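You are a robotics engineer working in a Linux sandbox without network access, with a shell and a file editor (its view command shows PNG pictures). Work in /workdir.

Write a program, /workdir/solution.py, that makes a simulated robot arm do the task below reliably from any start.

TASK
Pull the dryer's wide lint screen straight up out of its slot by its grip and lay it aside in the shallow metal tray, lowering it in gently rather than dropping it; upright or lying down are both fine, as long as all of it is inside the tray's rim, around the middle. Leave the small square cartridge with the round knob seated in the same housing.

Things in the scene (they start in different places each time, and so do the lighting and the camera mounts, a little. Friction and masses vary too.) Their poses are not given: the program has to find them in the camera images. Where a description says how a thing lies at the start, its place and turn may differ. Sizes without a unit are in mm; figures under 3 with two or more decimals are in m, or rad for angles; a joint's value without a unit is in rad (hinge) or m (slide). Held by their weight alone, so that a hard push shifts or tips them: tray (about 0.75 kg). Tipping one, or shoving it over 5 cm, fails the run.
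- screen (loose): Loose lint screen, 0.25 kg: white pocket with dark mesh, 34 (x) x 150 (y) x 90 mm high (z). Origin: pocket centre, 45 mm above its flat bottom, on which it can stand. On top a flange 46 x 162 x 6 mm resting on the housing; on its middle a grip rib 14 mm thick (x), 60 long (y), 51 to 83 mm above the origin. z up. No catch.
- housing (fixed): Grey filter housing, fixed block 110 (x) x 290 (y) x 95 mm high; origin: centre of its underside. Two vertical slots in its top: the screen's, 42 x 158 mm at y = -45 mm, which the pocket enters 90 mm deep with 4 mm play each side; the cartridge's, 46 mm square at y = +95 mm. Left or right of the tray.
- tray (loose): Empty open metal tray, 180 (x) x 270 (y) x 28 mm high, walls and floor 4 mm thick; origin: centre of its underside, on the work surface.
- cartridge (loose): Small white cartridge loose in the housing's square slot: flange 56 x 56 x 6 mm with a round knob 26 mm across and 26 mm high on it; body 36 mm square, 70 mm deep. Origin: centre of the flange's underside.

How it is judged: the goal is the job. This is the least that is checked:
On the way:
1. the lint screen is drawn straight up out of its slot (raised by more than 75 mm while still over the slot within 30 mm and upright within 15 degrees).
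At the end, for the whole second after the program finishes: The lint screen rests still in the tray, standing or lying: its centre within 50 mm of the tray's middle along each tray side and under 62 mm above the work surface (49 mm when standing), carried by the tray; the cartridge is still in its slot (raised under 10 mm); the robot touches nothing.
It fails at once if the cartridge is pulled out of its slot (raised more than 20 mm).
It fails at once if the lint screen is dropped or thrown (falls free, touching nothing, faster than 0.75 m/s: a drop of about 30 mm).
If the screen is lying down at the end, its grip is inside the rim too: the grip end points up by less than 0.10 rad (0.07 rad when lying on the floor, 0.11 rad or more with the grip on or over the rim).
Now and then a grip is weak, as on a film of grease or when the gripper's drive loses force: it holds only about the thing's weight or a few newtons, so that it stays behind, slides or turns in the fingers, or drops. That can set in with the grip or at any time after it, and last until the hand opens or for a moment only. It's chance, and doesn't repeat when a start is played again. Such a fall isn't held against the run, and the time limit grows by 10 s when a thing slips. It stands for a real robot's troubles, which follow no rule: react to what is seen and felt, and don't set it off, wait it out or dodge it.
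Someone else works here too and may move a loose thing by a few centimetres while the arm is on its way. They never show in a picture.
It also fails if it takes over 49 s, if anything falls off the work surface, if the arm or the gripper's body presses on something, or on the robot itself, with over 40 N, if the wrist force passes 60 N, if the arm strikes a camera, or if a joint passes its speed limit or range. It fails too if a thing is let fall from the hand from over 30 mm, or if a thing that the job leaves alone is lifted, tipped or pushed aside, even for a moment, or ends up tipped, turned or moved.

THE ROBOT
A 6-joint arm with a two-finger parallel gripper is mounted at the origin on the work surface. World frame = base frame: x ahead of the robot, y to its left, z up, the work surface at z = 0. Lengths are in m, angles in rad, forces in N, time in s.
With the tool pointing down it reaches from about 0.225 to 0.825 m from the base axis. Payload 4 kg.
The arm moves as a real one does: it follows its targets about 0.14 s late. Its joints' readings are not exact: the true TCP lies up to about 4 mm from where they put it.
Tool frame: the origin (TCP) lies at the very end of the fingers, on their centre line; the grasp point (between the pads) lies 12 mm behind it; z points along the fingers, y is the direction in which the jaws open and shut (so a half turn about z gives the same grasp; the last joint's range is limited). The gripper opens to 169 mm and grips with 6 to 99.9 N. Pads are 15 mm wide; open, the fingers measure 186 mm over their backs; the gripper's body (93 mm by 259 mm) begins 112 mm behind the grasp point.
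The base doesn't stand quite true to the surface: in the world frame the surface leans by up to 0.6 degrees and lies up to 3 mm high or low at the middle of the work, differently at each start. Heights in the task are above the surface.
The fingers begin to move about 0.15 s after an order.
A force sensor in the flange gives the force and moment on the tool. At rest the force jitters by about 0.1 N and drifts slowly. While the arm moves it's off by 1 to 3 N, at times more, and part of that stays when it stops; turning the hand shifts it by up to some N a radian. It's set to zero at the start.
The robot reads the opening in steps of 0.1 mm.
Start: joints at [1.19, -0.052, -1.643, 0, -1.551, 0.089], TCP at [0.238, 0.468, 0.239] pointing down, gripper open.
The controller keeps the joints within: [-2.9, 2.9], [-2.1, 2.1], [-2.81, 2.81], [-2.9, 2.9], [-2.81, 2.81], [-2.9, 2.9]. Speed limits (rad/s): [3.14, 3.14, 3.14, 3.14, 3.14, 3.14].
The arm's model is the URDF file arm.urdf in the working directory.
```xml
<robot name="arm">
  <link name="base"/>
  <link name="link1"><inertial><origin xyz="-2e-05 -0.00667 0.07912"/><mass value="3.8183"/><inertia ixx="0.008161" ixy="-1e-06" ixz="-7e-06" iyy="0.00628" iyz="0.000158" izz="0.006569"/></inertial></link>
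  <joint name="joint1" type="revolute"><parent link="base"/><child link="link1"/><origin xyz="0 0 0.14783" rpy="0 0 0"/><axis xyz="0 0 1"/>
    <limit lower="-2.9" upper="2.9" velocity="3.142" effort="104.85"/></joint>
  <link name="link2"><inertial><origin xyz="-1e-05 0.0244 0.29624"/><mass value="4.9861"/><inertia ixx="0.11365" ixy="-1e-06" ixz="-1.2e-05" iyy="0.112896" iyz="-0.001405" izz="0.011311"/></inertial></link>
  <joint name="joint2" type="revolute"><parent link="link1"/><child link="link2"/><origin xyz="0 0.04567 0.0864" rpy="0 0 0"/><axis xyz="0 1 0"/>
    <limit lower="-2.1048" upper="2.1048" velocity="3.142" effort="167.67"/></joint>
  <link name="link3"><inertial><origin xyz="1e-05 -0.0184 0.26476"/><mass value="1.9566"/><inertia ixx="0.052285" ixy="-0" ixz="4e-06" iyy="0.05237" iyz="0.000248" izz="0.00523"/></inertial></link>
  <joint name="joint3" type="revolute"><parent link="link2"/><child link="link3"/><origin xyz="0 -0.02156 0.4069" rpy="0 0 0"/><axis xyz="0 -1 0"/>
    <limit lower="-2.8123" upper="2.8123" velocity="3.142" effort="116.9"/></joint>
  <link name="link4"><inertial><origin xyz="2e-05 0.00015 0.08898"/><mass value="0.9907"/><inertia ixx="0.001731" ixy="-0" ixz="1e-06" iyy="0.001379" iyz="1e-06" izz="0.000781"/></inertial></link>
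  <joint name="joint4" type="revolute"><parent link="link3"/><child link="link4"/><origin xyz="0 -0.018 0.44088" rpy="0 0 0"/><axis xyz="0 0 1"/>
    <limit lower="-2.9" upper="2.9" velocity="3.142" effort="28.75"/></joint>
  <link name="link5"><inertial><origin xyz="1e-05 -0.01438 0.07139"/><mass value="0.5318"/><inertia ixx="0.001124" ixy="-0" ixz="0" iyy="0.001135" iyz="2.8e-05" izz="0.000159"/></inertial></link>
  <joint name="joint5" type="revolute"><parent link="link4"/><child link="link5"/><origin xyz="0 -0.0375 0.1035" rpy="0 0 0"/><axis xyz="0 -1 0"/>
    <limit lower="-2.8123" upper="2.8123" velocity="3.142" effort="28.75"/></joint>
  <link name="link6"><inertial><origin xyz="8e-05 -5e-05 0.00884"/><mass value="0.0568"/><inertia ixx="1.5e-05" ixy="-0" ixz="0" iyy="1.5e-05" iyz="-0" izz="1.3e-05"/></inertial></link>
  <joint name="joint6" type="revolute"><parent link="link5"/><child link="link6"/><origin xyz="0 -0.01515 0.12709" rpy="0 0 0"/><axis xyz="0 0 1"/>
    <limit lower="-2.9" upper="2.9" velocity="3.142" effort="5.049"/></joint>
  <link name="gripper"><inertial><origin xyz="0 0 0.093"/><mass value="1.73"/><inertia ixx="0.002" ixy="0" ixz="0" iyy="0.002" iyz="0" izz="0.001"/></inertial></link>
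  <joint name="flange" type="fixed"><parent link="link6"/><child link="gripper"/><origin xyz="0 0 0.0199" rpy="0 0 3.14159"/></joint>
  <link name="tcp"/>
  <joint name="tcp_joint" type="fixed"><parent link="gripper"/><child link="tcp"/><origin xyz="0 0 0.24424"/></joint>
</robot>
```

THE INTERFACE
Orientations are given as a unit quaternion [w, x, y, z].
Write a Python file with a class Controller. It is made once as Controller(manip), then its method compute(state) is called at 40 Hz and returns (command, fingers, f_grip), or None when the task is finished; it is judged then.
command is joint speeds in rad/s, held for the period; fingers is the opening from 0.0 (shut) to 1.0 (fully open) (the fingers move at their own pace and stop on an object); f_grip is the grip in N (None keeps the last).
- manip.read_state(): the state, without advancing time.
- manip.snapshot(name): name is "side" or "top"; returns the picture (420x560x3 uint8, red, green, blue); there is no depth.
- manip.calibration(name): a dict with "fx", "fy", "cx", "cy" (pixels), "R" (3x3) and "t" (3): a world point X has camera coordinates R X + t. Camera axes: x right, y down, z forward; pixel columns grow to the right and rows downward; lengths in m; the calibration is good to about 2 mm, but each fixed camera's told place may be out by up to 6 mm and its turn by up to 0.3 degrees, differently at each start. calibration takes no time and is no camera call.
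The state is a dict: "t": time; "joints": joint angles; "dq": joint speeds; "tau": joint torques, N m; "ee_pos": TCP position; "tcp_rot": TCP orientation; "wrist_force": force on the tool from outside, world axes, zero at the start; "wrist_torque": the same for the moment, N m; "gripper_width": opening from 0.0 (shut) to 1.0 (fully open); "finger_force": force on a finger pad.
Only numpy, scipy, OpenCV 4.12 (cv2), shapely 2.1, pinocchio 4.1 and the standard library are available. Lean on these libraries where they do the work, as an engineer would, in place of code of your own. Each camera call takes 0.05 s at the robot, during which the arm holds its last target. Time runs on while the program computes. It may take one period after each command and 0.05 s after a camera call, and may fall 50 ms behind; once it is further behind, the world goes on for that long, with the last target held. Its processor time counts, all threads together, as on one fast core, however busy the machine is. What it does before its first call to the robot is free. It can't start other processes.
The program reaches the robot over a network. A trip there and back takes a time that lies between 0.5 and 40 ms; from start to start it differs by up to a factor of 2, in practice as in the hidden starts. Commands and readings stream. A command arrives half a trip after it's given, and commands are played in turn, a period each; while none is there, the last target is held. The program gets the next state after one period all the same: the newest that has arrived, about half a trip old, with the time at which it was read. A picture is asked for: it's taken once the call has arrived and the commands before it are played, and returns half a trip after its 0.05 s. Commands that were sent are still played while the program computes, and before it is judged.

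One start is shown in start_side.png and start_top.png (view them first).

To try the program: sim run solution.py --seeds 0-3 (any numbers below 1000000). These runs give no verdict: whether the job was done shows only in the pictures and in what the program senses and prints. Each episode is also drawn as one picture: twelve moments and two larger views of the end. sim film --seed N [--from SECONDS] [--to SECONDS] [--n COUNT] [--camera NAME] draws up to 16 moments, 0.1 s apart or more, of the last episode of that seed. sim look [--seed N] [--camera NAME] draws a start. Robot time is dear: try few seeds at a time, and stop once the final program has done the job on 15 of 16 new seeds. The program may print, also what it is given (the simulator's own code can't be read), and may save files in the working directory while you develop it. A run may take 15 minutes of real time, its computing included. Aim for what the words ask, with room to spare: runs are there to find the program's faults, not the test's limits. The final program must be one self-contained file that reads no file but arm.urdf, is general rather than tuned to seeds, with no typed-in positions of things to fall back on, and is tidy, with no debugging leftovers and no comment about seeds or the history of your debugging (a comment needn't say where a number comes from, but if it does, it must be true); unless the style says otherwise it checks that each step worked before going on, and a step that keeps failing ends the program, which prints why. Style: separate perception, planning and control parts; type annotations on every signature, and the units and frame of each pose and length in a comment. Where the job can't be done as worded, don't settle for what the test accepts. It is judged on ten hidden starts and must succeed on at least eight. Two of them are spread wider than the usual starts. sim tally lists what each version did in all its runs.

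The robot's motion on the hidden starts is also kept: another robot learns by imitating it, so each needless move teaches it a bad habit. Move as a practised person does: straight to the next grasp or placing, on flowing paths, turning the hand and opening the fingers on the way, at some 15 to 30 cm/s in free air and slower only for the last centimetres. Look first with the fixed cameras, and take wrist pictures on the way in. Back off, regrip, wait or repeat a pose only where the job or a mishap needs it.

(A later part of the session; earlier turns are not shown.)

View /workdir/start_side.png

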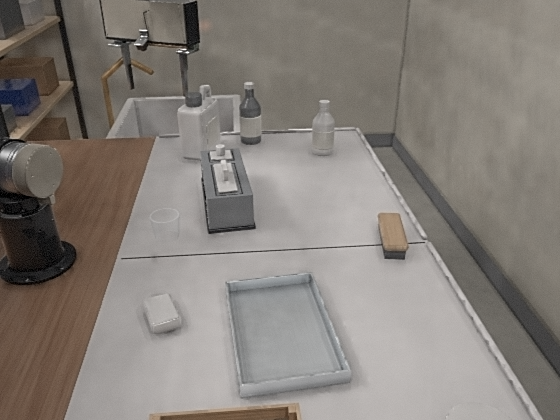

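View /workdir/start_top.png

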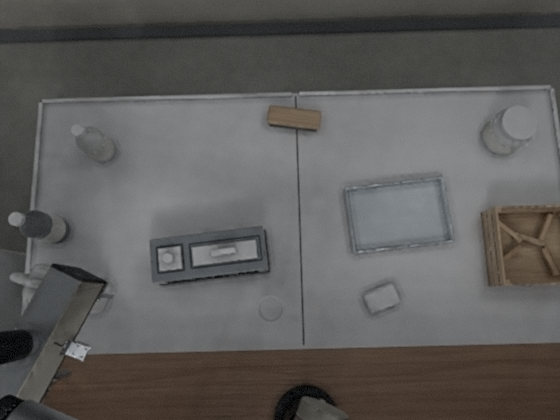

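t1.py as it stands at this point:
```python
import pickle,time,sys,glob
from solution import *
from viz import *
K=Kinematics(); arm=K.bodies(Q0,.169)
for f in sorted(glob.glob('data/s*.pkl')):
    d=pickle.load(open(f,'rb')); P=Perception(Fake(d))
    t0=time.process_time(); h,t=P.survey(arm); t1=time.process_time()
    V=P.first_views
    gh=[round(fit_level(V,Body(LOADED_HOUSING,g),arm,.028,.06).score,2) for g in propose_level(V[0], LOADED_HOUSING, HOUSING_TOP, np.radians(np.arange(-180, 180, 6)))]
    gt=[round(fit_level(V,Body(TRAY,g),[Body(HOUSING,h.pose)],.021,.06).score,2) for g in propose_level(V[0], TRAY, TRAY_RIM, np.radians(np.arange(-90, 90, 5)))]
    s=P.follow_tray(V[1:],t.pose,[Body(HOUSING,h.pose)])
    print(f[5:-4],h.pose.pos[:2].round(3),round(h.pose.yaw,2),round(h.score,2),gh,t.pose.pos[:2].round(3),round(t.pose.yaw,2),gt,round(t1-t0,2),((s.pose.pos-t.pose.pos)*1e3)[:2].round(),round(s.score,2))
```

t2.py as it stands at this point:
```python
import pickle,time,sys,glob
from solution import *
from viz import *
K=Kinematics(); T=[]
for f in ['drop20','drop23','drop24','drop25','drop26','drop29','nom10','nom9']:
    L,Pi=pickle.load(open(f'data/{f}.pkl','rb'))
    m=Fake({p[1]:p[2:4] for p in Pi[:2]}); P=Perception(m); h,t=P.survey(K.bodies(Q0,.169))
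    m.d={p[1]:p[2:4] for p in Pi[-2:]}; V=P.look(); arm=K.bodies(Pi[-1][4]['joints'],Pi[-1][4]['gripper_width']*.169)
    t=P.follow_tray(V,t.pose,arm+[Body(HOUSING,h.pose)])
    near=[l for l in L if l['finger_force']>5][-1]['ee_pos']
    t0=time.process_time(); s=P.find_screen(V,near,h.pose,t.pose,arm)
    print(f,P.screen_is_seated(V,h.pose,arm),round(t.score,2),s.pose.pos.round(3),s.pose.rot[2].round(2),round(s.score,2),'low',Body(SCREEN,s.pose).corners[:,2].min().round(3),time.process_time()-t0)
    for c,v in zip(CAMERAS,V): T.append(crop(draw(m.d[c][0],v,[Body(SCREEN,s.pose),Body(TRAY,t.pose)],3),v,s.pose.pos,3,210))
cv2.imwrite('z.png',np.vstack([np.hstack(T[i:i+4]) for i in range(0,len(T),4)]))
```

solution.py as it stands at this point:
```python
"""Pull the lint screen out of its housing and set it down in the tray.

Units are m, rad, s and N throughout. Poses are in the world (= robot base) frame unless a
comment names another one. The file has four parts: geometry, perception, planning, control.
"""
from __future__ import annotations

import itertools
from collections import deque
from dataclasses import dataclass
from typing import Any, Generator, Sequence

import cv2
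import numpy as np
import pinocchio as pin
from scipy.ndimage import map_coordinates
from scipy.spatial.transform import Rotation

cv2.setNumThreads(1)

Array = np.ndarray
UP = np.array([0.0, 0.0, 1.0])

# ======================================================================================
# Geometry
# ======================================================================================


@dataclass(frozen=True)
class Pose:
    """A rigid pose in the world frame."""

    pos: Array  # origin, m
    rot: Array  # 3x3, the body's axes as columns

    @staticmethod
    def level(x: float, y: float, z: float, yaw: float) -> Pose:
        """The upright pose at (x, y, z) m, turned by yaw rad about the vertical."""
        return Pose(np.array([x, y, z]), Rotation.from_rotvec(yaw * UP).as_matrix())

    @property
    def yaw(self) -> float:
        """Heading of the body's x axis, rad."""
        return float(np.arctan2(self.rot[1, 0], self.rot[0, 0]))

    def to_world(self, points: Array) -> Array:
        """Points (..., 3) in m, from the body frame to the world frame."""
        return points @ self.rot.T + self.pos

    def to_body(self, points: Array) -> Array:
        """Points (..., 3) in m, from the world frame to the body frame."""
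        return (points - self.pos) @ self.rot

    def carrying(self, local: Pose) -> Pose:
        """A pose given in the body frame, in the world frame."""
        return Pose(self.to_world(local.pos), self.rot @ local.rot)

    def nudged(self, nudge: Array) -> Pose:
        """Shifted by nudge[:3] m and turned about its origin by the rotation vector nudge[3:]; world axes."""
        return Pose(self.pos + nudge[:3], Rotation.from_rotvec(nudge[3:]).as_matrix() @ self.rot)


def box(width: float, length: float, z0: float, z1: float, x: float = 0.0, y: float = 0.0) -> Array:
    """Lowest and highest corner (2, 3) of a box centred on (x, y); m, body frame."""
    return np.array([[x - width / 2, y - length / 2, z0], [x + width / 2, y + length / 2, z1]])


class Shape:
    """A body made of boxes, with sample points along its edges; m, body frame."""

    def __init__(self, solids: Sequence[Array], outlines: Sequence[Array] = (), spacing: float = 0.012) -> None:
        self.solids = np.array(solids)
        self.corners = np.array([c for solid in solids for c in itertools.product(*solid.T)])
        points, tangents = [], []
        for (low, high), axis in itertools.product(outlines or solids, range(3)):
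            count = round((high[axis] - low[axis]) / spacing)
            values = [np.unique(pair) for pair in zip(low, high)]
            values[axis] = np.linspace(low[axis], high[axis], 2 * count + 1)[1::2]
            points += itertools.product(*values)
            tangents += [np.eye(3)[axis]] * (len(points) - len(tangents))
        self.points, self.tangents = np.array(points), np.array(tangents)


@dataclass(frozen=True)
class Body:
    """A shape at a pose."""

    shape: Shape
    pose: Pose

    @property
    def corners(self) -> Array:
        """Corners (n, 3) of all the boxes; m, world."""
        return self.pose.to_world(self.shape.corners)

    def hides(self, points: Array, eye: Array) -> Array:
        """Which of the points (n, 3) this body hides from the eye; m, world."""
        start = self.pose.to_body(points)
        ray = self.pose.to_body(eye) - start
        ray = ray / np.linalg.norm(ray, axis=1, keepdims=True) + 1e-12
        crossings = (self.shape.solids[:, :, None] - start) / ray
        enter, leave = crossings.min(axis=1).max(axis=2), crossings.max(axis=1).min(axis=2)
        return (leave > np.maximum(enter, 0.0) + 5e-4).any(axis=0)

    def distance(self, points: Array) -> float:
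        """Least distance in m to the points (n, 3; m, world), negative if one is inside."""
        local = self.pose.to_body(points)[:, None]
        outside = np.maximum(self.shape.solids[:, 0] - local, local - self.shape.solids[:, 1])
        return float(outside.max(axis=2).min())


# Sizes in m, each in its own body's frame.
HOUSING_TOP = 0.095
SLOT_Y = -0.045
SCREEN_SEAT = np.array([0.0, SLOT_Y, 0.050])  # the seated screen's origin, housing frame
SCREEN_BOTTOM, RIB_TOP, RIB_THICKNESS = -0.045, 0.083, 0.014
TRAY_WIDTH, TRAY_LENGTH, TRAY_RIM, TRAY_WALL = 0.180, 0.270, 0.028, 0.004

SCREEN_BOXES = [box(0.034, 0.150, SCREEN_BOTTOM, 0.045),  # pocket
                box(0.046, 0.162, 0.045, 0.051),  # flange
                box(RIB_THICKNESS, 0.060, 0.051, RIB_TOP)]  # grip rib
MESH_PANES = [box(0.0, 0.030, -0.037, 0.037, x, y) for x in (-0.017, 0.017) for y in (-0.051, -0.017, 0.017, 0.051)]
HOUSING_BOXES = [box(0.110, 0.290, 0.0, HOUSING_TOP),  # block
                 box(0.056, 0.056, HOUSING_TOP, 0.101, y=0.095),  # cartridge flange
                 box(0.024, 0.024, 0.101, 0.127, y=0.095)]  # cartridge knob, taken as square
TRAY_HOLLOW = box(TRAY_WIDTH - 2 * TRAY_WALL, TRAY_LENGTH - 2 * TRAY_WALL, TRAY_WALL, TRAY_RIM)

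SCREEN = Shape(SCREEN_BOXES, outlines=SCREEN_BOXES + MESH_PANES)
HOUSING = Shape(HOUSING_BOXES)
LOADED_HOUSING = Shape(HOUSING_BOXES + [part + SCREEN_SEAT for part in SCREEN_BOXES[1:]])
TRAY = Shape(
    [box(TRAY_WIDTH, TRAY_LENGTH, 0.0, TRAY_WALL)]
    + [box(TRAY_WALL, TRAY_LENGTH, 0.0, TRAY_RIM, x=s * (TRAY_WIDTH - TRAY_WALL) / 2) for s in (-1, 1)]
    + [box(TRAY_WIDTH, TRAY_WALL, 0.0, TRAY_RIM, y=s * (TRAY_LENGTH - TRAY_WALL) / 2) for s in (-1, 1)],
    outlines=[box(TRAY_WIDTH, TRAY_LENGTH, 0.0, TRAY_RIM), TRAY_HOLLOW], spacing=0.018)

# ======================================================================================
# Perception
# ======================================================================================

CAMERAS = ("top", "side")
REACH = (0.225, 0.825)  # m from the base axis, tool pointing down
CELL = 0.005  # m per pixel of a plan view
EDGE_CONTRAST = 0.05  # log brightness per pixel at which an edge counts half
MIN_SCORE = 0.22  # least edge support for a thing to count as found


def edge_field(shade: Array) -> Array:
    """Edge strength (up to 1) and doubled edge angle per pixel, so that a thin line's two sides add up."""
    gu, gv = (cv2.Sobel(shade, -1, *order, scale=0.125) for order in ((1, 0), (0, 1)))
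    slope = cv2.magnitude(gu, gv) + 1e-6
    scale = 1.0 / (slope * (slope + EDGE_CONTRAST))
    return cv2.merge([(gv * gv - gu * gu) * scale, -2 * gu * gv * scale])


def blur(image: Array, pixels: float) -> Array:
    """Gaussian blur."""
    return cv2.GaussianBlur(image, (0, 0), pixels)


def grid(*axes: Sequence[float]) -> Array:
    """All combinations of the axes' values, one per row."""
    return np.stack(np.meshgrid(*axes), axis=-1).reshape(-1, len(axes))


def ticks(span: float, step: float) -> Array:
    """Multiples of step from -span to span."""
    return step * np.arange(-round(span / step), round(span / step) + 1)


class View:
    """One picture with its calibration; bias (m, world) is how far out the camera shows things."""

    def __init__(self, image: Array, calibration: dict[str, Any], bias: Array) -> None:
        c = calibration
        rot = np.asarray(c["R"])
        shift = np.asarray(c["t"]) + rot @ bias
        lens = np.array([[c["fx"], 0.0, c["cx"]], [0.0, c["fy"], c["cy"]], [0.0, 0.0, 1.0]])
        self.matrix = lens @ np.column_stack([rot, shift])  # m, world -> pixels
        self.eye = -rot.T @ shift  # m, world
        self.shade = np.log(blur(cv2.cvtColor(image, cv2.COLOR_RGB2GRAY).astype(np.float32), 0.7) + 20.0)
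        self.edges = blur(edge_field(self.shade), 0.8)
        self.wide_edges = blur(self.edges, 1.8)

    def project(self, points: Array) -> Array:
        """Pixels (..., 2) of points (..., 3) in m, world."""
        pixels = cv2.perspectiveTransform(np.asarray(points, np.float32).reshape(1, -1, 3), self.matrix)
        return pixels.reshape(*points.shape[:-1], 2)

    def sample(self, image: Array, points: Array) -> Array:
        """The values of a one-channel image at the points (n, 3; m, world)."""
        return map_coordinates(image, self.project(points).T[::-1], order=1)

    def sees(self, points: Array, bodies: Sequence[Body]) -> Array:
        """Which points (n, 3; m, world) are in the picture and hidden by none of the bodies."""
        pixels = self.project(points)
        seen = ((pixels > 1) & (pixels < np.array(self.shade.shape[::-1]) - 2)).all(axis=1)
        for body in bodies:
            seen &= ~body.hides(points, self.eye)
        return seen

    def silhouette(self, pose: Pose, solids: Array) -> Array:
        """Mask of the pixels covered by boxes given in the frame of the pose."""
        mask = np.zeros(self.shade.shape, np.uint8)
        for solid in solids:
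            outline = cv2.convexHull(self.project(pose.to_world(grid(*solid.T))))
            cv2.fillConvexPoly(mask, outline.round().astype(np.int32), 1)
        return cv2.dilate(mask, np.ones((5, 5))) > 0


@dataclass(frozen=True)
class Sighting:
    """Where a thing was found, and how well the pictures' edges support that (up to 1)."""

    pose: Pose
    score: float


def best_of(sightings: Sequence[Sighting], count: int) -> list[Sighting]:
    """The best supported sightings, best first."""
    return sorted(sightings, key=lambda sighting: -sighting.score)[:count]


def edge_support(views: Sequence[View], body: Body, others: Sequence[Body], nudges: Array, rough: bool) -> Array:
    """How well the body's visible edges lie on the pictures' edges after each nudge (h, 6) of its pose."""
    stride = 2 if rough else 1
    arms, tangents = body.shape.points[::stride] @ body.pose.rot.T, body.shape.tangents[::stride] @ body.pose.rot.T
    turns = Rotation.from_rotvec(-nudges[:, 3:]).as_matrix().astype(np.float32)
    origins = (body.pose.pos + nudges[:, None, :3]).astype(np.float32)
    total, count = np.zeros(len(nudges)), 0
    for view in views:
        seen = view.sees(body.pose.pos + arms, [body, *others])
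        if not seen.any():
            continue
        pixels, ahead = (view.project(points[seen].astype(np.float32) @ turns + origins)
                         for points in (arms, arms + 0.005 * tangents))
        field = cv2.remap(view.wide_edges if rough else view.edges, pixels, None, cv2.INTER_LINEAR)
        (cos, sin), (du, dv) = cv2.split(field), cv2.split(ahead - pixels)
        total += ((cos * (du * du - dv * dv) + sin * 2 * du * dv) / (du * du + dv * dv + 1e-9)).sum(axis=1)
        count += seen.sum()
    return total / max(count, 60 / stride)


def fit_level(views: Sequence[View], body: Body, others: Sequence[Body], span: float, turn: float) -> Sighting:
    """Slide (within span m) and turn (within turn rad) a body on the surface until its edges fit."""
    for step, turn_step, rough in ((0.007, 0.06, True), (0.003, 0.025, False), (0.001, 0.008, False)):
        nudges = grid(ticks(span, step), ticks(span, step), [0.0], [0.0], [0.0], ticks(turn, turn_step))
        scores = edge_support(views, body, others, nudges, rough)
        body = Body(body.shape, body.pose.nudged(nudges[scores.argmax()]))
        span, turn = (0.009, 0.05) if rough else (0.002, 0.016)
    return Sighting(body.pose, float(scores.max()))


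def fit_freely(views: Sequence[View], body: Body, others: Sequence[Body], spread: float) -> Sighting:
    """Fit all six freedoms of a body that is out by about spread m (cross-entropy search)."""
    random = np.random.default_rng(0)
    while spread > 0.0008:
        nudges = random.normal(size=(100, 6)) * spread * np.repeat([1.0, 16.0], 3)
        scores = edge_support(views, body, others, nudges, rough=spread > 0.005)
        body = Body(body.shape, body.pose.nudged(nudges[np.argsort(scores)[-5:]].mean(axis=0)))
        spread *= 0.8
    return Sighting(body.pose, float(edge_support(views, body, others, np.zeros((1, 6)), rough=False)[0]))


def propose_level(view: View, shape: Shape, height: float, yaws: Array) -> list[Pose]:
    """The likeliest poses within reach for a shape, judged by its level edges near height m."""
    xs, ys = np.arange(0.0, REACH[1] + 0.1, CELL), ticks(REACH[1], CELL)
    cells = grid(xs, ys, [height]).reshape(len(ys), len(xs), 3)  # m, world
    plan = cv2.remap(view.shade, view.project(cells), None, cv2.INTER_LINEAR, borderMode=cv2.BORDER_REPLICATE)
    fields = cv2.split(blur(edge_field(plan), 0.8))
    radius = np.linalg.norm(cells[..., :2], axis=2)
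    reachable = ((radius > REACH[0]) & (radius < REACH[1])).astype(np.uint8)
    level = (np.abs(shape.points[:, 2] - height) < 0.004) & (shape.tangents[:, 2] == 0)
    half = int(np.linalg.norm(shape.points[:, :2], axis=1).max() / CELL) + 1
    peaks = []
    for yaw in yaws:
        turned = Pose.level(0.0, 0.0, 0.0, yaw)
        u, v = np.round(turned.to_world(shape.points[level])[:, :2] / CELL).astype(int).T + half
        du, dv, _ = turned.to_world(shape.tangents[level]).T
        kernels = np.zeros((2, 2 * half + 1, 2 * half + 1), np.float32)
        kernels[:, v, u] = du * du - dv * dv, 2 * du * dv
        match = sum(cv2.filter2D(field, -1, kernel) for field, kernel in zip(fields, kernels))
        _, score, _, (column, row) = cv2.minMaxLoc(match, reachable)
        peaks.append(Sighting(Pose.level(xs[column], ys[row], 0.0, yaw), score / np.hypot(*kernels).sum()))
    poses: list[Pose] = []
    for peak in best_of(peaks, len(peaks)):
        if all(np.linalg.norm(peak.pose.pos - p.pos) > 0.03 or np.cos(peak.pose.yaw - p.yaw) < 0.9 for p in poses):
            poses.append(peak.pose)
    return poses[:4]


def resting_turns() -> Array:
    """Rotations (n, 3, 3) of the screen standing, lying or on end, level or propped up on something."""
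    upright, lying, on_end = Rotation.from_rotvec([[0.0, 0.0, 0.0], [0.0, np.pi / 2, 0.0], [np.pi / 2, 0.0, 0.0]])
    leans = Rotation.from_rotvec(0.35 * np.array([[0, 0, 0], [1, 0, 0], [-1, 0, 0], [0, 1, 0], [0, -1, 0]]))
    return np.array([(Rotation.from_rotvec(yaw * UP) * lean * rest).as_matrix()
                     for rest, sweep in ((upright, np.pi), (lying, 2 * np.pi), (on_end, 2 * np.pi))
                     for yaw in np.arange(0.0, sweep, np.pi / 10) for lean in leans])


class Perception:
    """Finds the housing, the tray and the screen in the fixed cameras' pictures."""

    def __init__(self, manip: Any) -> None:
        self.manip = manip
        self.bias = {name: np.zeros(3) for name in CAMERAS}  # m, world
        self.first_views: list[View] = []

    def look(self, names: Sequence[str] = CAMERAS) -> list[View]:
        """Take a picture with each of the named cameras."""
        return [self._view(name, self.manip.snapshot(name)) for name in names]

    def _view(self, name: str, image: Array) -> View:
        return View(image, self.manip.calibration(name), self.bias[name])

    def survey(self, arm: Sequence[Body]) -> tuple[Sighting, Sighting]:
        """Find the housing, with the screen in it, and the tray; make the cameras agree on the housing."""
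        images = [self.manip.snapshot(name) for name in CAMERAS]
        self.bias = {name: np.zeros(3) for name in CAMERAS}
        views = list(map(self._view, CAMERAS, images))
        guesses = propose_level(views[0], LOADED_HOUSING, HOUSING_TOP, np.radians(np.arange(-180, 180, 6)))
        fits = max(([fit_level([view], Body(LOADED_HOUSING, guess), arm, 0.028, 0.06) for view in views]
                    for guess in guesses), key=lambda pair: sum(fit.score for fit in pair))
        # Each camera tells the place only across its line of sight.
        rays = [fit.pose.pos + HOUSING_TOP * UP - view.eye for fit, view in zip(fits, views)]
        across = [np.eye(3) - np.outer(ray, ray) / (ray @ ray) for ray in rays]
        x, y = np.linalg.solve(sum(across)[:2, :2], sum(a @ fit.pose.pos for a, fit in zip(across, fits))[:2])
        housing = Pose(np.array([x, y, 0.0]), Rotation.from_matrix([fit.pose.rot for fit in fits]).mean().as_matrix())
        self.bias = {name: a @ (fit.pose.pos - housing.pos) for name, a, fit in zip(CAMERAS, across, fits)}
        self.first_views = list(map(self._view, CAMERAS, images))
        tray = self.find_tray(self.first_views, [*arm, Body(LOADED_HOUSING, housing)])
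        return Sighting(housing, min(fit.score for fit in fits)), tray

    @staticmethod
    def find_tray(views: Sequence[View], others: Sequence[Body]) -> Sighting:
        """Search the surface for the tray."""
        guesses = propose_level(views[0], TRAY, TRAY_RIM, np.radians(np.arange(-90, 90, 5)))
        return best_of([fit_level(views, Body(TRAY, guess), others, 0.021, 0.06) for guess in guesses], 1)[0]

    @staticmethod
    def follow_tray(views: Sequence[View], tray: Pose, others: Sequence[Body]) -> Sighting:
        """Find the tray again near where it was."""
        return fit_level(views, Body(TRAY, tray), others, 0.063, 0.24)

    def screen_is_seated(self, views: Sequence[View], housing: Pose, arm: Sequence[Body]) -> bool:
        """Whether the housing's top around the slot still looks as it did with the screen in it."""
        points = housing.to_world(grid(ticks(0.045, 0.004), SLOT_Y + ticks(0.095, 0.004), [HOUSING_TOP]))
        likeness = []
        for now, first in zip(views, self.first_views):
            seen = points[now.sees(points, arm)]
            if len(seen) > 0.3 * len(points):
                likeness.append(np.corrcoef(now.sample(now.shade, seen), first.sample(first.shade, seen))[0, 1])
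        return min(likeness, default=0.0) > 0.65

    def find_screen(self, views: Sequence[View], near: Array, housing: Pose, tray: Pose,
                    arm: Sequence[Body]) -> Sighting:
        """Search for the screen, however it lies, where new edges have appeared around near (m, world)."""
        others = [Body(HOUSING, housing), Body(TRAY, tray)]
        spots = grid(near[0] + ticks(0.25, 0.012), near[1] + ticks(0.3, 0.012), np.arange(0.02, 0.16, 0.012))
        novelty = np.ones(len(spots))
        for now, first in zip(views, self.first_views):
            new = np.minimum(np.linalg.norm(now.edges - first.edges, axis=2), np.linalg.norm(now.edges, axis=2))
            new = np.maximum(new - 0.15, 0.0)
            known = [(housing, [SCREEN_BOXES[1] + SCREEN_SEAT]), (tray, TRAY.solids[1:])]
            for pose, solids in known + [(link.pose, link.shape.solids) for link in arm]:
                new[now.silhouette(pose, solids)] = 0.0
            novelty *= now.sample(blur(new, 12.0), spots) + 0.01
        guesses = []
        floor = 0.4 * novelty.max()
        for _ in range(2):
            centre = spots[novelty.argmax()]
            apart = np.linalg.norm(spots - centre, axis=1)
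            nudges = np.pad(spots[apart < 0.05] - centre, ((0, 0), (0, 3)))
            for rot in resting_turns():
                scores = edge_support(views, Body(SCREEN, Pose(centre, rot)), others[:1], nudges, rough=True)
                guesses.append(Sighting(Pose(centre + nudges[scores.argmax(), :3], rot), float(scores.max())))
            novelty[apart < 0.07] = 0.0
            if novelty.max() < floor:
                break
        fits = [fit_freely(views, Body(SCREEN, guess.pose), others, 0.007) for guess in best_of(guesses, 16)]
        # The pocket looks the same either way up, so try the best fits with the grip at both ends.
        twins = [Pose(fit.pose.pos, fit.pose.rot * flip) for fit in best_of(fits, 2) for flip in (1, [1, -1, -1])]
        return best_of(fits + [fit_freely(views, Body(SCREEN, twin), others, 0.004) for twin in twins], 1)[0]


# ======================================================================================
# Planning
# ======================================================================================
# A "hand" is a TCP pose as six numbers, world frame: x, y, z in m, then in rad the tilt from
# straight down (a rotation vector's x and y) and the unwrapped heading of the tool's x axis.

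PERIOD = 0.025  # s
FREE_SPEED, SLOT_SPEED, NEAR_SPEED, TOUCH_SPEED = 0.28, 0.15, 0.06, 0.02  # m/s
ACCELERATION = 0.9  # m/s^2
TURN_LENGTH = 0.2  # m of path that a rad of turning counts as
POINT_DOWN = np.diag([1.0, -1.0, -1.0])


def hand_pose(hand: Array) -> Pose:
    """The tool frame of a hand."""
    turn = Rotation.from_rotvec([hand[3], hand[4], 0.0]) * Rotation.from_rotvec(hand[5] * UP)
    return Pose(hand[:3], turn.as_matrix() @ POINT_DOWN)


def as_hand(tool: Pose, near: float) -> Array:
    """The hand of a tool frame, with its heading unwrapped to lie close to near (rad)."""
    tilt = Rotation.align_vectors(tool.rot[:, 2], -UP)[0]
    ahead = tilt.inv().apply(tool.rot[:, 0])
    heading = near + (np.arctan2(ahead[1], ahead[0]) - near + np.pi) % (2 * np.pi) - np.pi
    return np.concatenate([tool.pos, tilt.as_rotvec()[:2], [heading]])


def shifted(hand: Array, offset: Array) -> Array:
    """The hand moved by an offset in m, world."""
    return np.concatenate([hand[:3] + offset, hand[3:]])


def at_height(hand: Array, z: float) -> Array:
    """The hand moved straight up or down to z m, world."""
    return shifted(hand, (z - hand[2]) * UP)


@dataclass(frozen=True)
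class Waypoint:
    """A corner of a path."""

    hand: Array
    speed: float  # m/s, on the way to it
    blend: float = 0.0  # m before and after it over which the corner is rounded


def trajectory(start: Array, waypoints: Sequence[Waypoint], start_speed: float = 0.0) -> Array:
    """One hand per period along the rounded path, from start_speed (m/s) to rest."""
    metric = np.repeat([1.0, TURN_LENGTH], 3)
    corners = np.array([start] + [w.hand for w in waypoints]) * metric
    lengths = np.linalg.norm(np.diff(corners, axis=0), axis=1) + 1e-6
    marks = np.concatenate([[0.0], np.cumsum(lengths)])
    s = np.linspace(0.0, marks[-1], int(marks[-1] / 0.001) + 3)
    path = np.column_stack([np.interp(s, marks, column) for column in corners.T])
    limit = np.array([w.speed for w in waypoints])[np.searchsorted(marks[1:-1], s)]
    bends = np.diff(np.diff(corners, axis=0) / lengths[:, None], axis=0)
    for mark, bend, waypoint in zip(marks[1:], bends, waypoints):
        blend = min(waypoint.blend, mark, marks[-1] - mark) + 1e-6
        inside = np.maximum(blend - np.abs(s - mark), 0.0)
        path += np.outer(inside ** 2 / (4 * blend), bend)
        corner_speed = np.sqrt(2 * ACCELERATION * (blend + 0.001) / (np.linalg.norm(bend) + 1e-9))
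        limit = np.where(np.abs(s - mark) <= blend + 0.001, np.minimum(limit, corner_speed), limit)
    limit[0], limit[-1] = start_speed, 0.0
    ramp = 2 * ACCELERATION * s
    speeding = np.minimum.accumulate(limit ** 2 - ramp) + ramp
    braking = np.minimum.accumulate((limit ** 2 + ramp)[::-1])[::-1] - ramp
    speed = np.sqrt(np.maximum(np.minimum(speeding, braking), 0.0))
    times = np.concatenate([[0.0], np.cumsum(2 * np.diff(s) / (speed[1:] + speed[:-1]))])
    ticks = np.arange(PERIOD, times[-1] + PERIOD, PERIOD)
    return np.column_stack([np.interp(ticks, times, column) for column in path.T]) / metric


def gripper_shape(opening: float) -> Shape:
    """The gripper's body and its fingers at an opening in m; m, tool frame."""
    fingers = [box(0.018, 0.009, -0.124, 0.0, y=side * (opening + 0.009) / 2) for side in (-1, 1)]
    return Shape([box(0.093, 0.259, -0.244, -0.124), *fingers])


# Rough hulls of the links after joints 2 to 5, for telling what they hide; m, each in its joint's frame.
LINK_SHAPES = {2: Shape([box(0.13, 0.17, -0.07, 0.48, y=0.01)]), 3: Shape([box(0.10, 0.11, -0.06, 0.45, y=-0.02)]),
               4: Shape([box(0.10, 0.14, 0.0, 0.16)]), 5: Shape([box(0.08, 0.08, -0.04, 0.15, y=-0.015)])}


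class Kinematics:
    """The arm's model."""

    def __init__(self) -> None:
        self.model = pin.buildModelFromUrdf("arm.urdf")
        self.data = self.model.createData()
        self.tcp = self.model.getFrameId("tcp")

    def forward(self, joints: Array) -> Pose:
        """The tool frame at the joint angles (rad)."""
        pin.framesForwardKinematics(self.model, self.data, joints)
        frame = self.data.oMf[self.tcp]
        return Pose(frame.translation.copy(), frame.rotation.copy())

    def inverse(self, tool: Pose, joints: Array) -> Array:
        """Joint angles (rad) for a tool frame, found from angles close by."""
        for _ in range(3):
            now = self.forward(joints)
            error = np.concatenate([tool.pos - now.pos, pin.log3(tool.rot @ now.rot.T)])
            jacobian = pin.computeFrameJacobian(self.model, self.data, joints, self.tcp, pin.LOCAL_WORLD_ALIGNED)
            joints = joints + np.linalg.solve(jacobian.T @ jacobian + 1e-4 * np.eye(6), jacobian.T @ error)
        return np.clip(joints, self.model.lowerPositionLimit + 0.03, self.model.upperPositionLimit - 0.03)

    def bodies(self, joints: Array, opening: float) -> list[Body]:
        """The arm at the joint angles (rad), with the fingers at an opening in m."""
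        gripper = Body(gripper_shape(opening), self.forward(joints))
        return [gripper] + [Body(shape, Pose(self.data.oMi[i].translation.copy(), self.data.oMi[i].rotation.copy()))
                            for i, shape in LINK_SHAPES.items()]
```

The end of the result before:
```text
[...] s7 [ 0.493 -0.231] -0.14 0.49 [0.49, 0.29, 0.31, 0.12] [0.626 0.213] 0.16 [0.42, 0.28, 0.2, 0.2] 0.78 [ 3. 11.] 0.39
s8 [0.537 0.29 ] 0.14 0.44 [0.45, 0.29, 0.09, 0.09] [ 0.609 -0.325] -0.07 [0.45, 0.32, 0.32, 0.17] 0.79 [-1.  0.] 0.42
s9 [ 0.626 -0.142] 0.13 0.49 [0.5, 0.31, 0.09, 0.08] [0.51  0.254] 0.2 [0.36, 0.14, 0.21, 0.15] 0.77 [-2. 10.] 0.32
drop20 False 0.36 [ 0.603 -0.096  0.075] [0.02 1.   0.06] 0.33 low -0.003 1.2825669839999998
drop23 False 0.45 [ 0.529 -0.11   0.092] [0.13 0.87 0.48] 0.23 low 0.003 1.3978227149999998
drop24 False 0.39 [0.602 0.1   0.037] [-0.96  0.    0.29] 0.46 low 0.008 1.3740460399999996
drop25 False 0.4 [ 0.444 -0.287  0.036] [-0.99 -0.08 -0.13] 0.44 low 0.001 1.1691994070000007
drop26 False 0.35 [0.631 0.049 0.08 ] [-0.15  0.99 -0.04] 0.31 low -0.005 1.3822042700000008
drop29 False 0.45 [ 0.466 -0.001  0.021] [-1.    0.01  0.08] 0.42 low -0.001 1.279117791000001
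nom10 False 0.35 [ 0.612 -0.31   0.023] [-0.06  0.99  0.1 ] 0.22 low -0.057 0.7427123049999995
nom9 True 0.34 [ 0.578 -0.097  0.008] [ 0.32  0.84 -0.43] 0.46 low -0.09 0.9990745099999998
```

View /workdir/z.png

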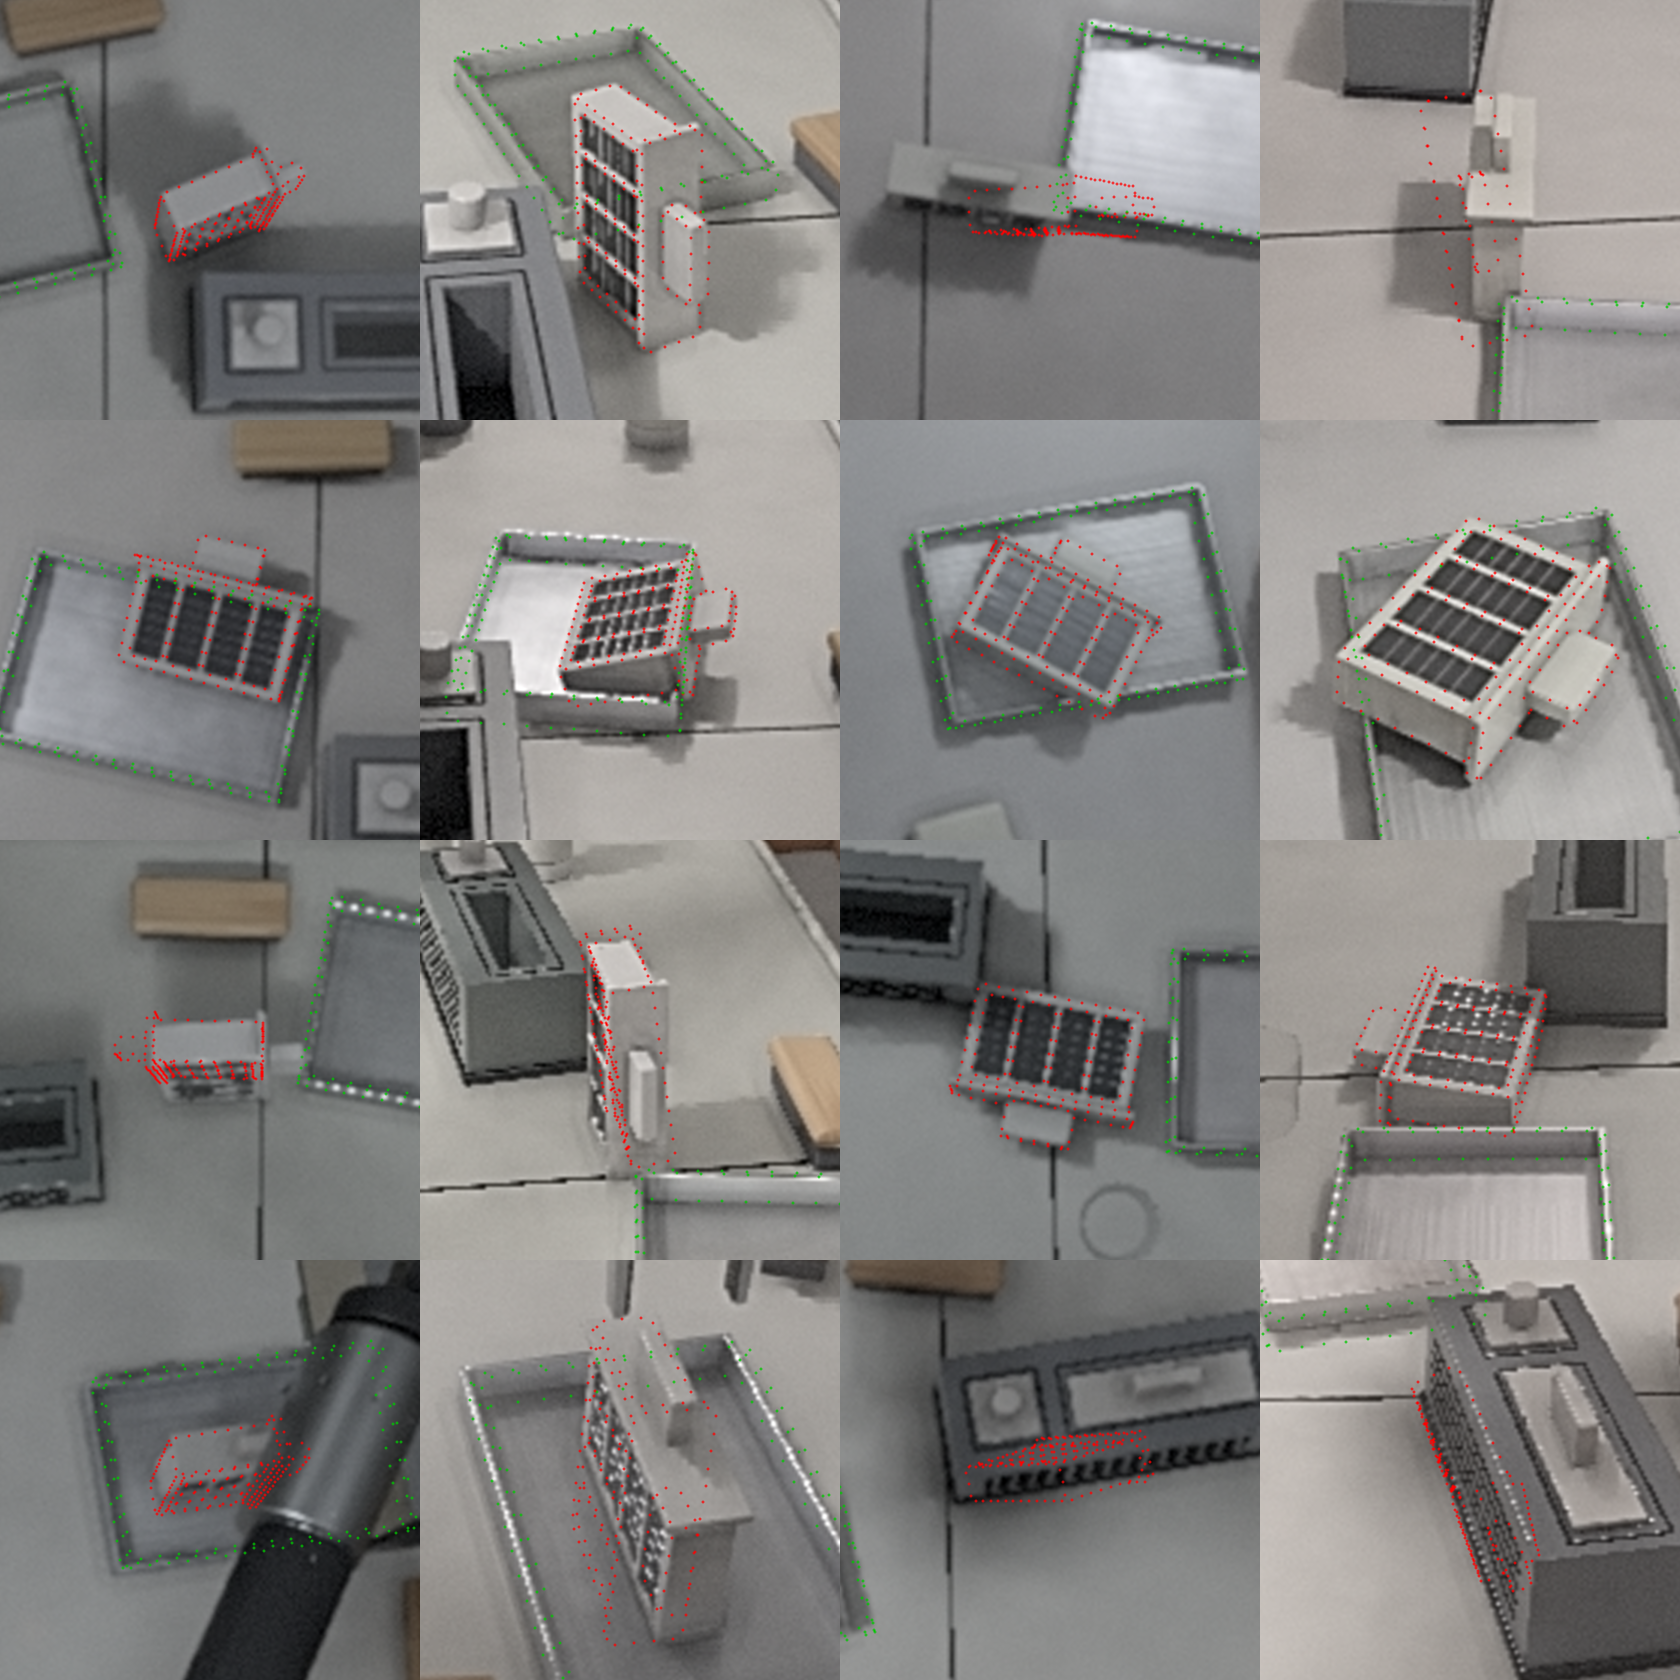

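```bash
cd /workdir; python - <<'E'
s=open('p_head.py').read()
s=s.replace('''        self.points, self.tangents = np.array(points), np.array(tangents)
''','''        order = np.random.default_rng(0).permutation(len(points))  # so that any slice is a fair sample
        self.points, self.tangents = np.array(points)[order], np.array(tangents)[order]
''').replace("from scipy.spatial.tr","from scipy.spatial.distance import cdist\nfrom scipy.spatial.tr")
open('p_head.py','w').write(s)
s=open('p_perc.py').read()
a=s.index("    stride = 2 if rough"); b=s.index("def fit_level")
s=s[:a]+'''    stride = 2 if rough else 1
    arms, tangents = body.shape.points[::stride] @ body.pose.rot.T, body.shape.tangents[::stride] @ body.pose.rot.T
    turns = Rotation.from_rotvec(nudges[:, 3:]).as_matrix()
    origins = body.pose.pos + nudges[:, :3]
    total, amount = np.zeros(len(nudges)), 10.0  # the head start keeps a mostly hidden body from scoring well
    for view in views:
        seen = view.sees(body.pose.pos + arms, [body, *others])
        if not seen.any():
            continue
        # Edges that crowd together in the picture share their weight.
        spots = view.project(body.pose.pos + arms[seen])
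        weights = (1.0 / np.maximum(1.0 - cdist(spots, spots) / 5.0, 0.0).sum(axis=1)).astype(np.float32)
        linear = (view.matrix[:, :3] @ turns).transpose(1, 0, 2).astype(np.float32)
        centres = (origins @ view.matrix[:, :3].T + view.matrix[:, 3]).T[..., None].astype(np.float32)
        points, along = linear @ np.float32(arms[seen].T) + centres, linear @ np.float32(tangents[seen].T)
        u, v = points[:2] / points[2]
        du, dv = along[0] - u * along[2], along[1] - v * along[2]
        cos, sin = cv2.split(cv2.remap(view.wide_edges if rough else view.edges, u, v, cv2.INTER_LINEAR))
        total += (cos * (du * du - dv * dv) + sin * 2 * du * dv) / (du * du + dv * dv + 1e-9) @ weights
        amount += weights.sum()
    lowest = origins[:, 2] + (turns[:, 2] @ (body.corners - body.pose.pos).T).min(axis=1)
    return total / amount - SUNK_PENALTY * np.maximum(-0.005 - lowest, 0.0)


'''+s[b:]
s=s.replace("MIN_SCORE =","SUNK_PENALTY = 10.0  # support lost per m that a body would reach below the surface\nMIN_SCORE =")
s=s.replace('''    for peak in best_of(peaks, len(peaks)):
        if all(np.linalg.norm(peak.pose.pos - p.pos) > 0.03 or np.cos(peak.pose.yaw - p.yaw) < 0.9 for p in poses):
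''','''    peaks = best_of(peaks, len(peaks))
    for peak in peaks:
        new = all(np.linalg.norm(peak.pose.pos - p.pos) > 0.03 or np.cos(peak.pose.yaw - p.yaw) < 0.9 for p in poses)
        if new and peak.score > 0.6 * peaks[0].score:
''').replace("    poses: list[Pose] = []\n    peaks = best_of(peaks, len(peaks))\n","    peaks = best_of(peaks, len(peaks))\n    poses = [peaks[0].pose]\n")
open('p_perc.py','w').write(s)
E
cat p_head.py p_perc.py p_plan.py > solution.py; export OPENBLAS_NUM_THREADS=1; python t1.py; python t2.py
```

View /workdir/z.png

```text
s0 [0.646 0.094] -0.24 0.47 [0.49, 0.06, 0.08, 0.35] [ 0.504 -0.297] 0.11 [0.37, 0.1, 0.26, 0.18] 0.79 [0. 0.] 0.4
s1 [ 0.586 -0.291] 0.22 0.48 [0.51, 0.08, 0.1, 0.36] [0.466 0.151] -0.05 [0.4] 0.76 [-1.  2.] 0.4
s10 [0.603 0.186] -0.17 0.44 [0.47, 0.1, 0.11, 0.07] [ 0.625 -0.34 ] 0.18 [0.37, 0.08, 0.22, 0.23] 0.77 [0. 0.] 0.4
s11 [0.387 0.297] -0.23 0.4 [0.45, 0.29, 0.1, 0.09] [ 0.459 -0.23 ] -0.17 [0.38, 0.09, 0.19] 0.77 [0. 0.] 0.36
s2 [0.5   0.128] -0.21 0.51 [0.54, 0.39, 0.08, 0.11] [ 0.544 -0.204] -0.22 [0.5, 0.04, 0.2, 0.2] 0.77 [1. 1.] 0.57
s20 [ 0.488 -0.232] 0.01 0.44 [0.47, 0.07, 0.13] [0.62  0.133] 0.25 [0.4, 0.36, 0.24] 0.75 [ 0. -2.] 0.38
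s21 [0.594 0.183] -0.21 0.43 [0.46, 0.33, 0.07, 0.08] [ 0.44  -0.293] -0.2 [0.44, 0.08, 0.24, 0.24] 0.78 [-7.  2.] 0.44
s22 [ 0.642 -0.078] 0.07 0.45 [0.48, 0.07, 0.08] [0.608 0.3  ] 0.16 [0.46] 0.73 [-1.  6.] 0.34
s23 [0.531 0.341] -0.19 0.4 [0.5, 0.36, 0.08, 0.07] [ 0.619 -0.27 ] -0.14 [0.43, 0.29, 0.27, 0.08] 0.75 [1. 1.] 0.37
s24 [ 0.446 -0.154] 0.01 0.49 [0.51, 0.35] [0.566 0.15 ] -0.19 [0.4, 0.08, 0.12, 0.17] 0.72 [-1.  1.] 0.44
s25 [0.498 0.115] -0.06 0.41 [0.46, 0.32] [ 0.471 -0.315] 0.14 [0.42, 0.27, 0.24] 0.76 [ 0. -2.] 0.38
s26 [0.547 0.296] 0.1 0.41 [0.47, 0.08, 0.33, 0.07] [ 0.687 -0.182] -0.17 [0.4, 0.32, 0.12, 0.23] 0.74 [ 0. -1.] 0.38
s27 [ 0.681 -0.128] -0.09 0.47 [0.51, 0.38, 0.1, 0.08] [0.571 0.321] -0.15 [0.45] 0.74 [2. 2.] 0.44
s28 [0.6   0.256] -0.23 0.41 [0.49, 0.35, 0.02, 0.04] [ 0.599 -0.134] 0.22 [0.46, 0.24, 0.24] 0.75 [ 0. -2.] 0.39
s29 [0.583 0.205] -0.12 0.44 [0.52, 0.37, 0.03] [ 0.457 -0.242] -0.06 [0.44] 0.75 [0. 1.] 0.46
s3 [ 0.45  -0.134] 0.04 0.49 [0.53, 0.36] [0.558 0.205] -0.17 [0.48] 0.73 [ 0. -4.] 0.41
s4 [0.473 0.318] -0.21 0.4 [0.45, 0.31, 0.09, 0.07] [ 0.625 -0.277] -0.17 [0.12, 0.31, 0.11, 0.17] 0.78 [-1. -1.] 0.31
s5 [ 0.575 -0.255] -0.1 0.48 [0.49, 0.11, 0.11, 0.33] [0.555 0.341] -0.21 [0.41, 0.11, 0.24, 0.24] 0.76 [-14.   6.] 0.43
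s6 [0.591 0.277] -0.07 0.43 [0.46, 0.32, 0.05] [ 0.505 -0.261] -0.08 [0.08, 0.32, 0.18, 0.17] 0.75 [ 0. -1.] 0.35
s7 [ 0.492 -0.232] -0.13 0.48 [0.52, 0.35] [0.626 0.215] 0.16 [0.41] 0.73 [3. 8.] 0.36
s8 [0.537 0.29 ] 0.14 0.39 [0.44, 0.3, 0.08] [ 0.609 -0.324] -0.07 [0.42, 0.28] 0.76 [-2. -1.] 0.37
s9 [ 0.626 -0.141] 0.14 0.49 [0.51, 0.31, 0.08, 0.1] [0.51  0.254] 0.2 [0.35, 0.13, 0.23, 0.16] 0.77 [-1.  1.] 0.32
drop20 False 0.32 [ 0.603 -0.095  0.074] [0.02 1.   0.06] 0.38 low -0.004 0.9224558450000002
drop23 False 0.42 [ 0.555 -0.046  0.047] [-0.03  0.01  1.  ] 0.27 low 0.0 0.9992906659999998
drop24 False 0.37 [0.602 0.1   0.037] [-0.95  0.    0.3 ] 0.45 low 0.008 0.9892894500000002
drop25 False 0.37 [ 0.444 -0.287  0.037] [-0.99 -0.08 -0.12] 0.46 low 0.002 0.8836906199999994
drop26 False 0.35 [0.623 0.051 0.078] [0.03 1.   0.04] 0.33 low -0.002 1.0068559980000007
drop29 False 0.43 [ 0.466 -0.002  0.021] [-1.    0.01  0.07] 0.41 low 0.001 0.9644911629999999
nom10 False 0.35 [ 0.613 -0.305  0.046] [-0.01 -0.06  1.  ] 0.13 low -0.004 0.6501536779999988
nom9 True 0.33 [ 0.574 -0.112  0.048] [0.1  0.07 0.99] 0.28 low -0.004 0.7976310570000003
```

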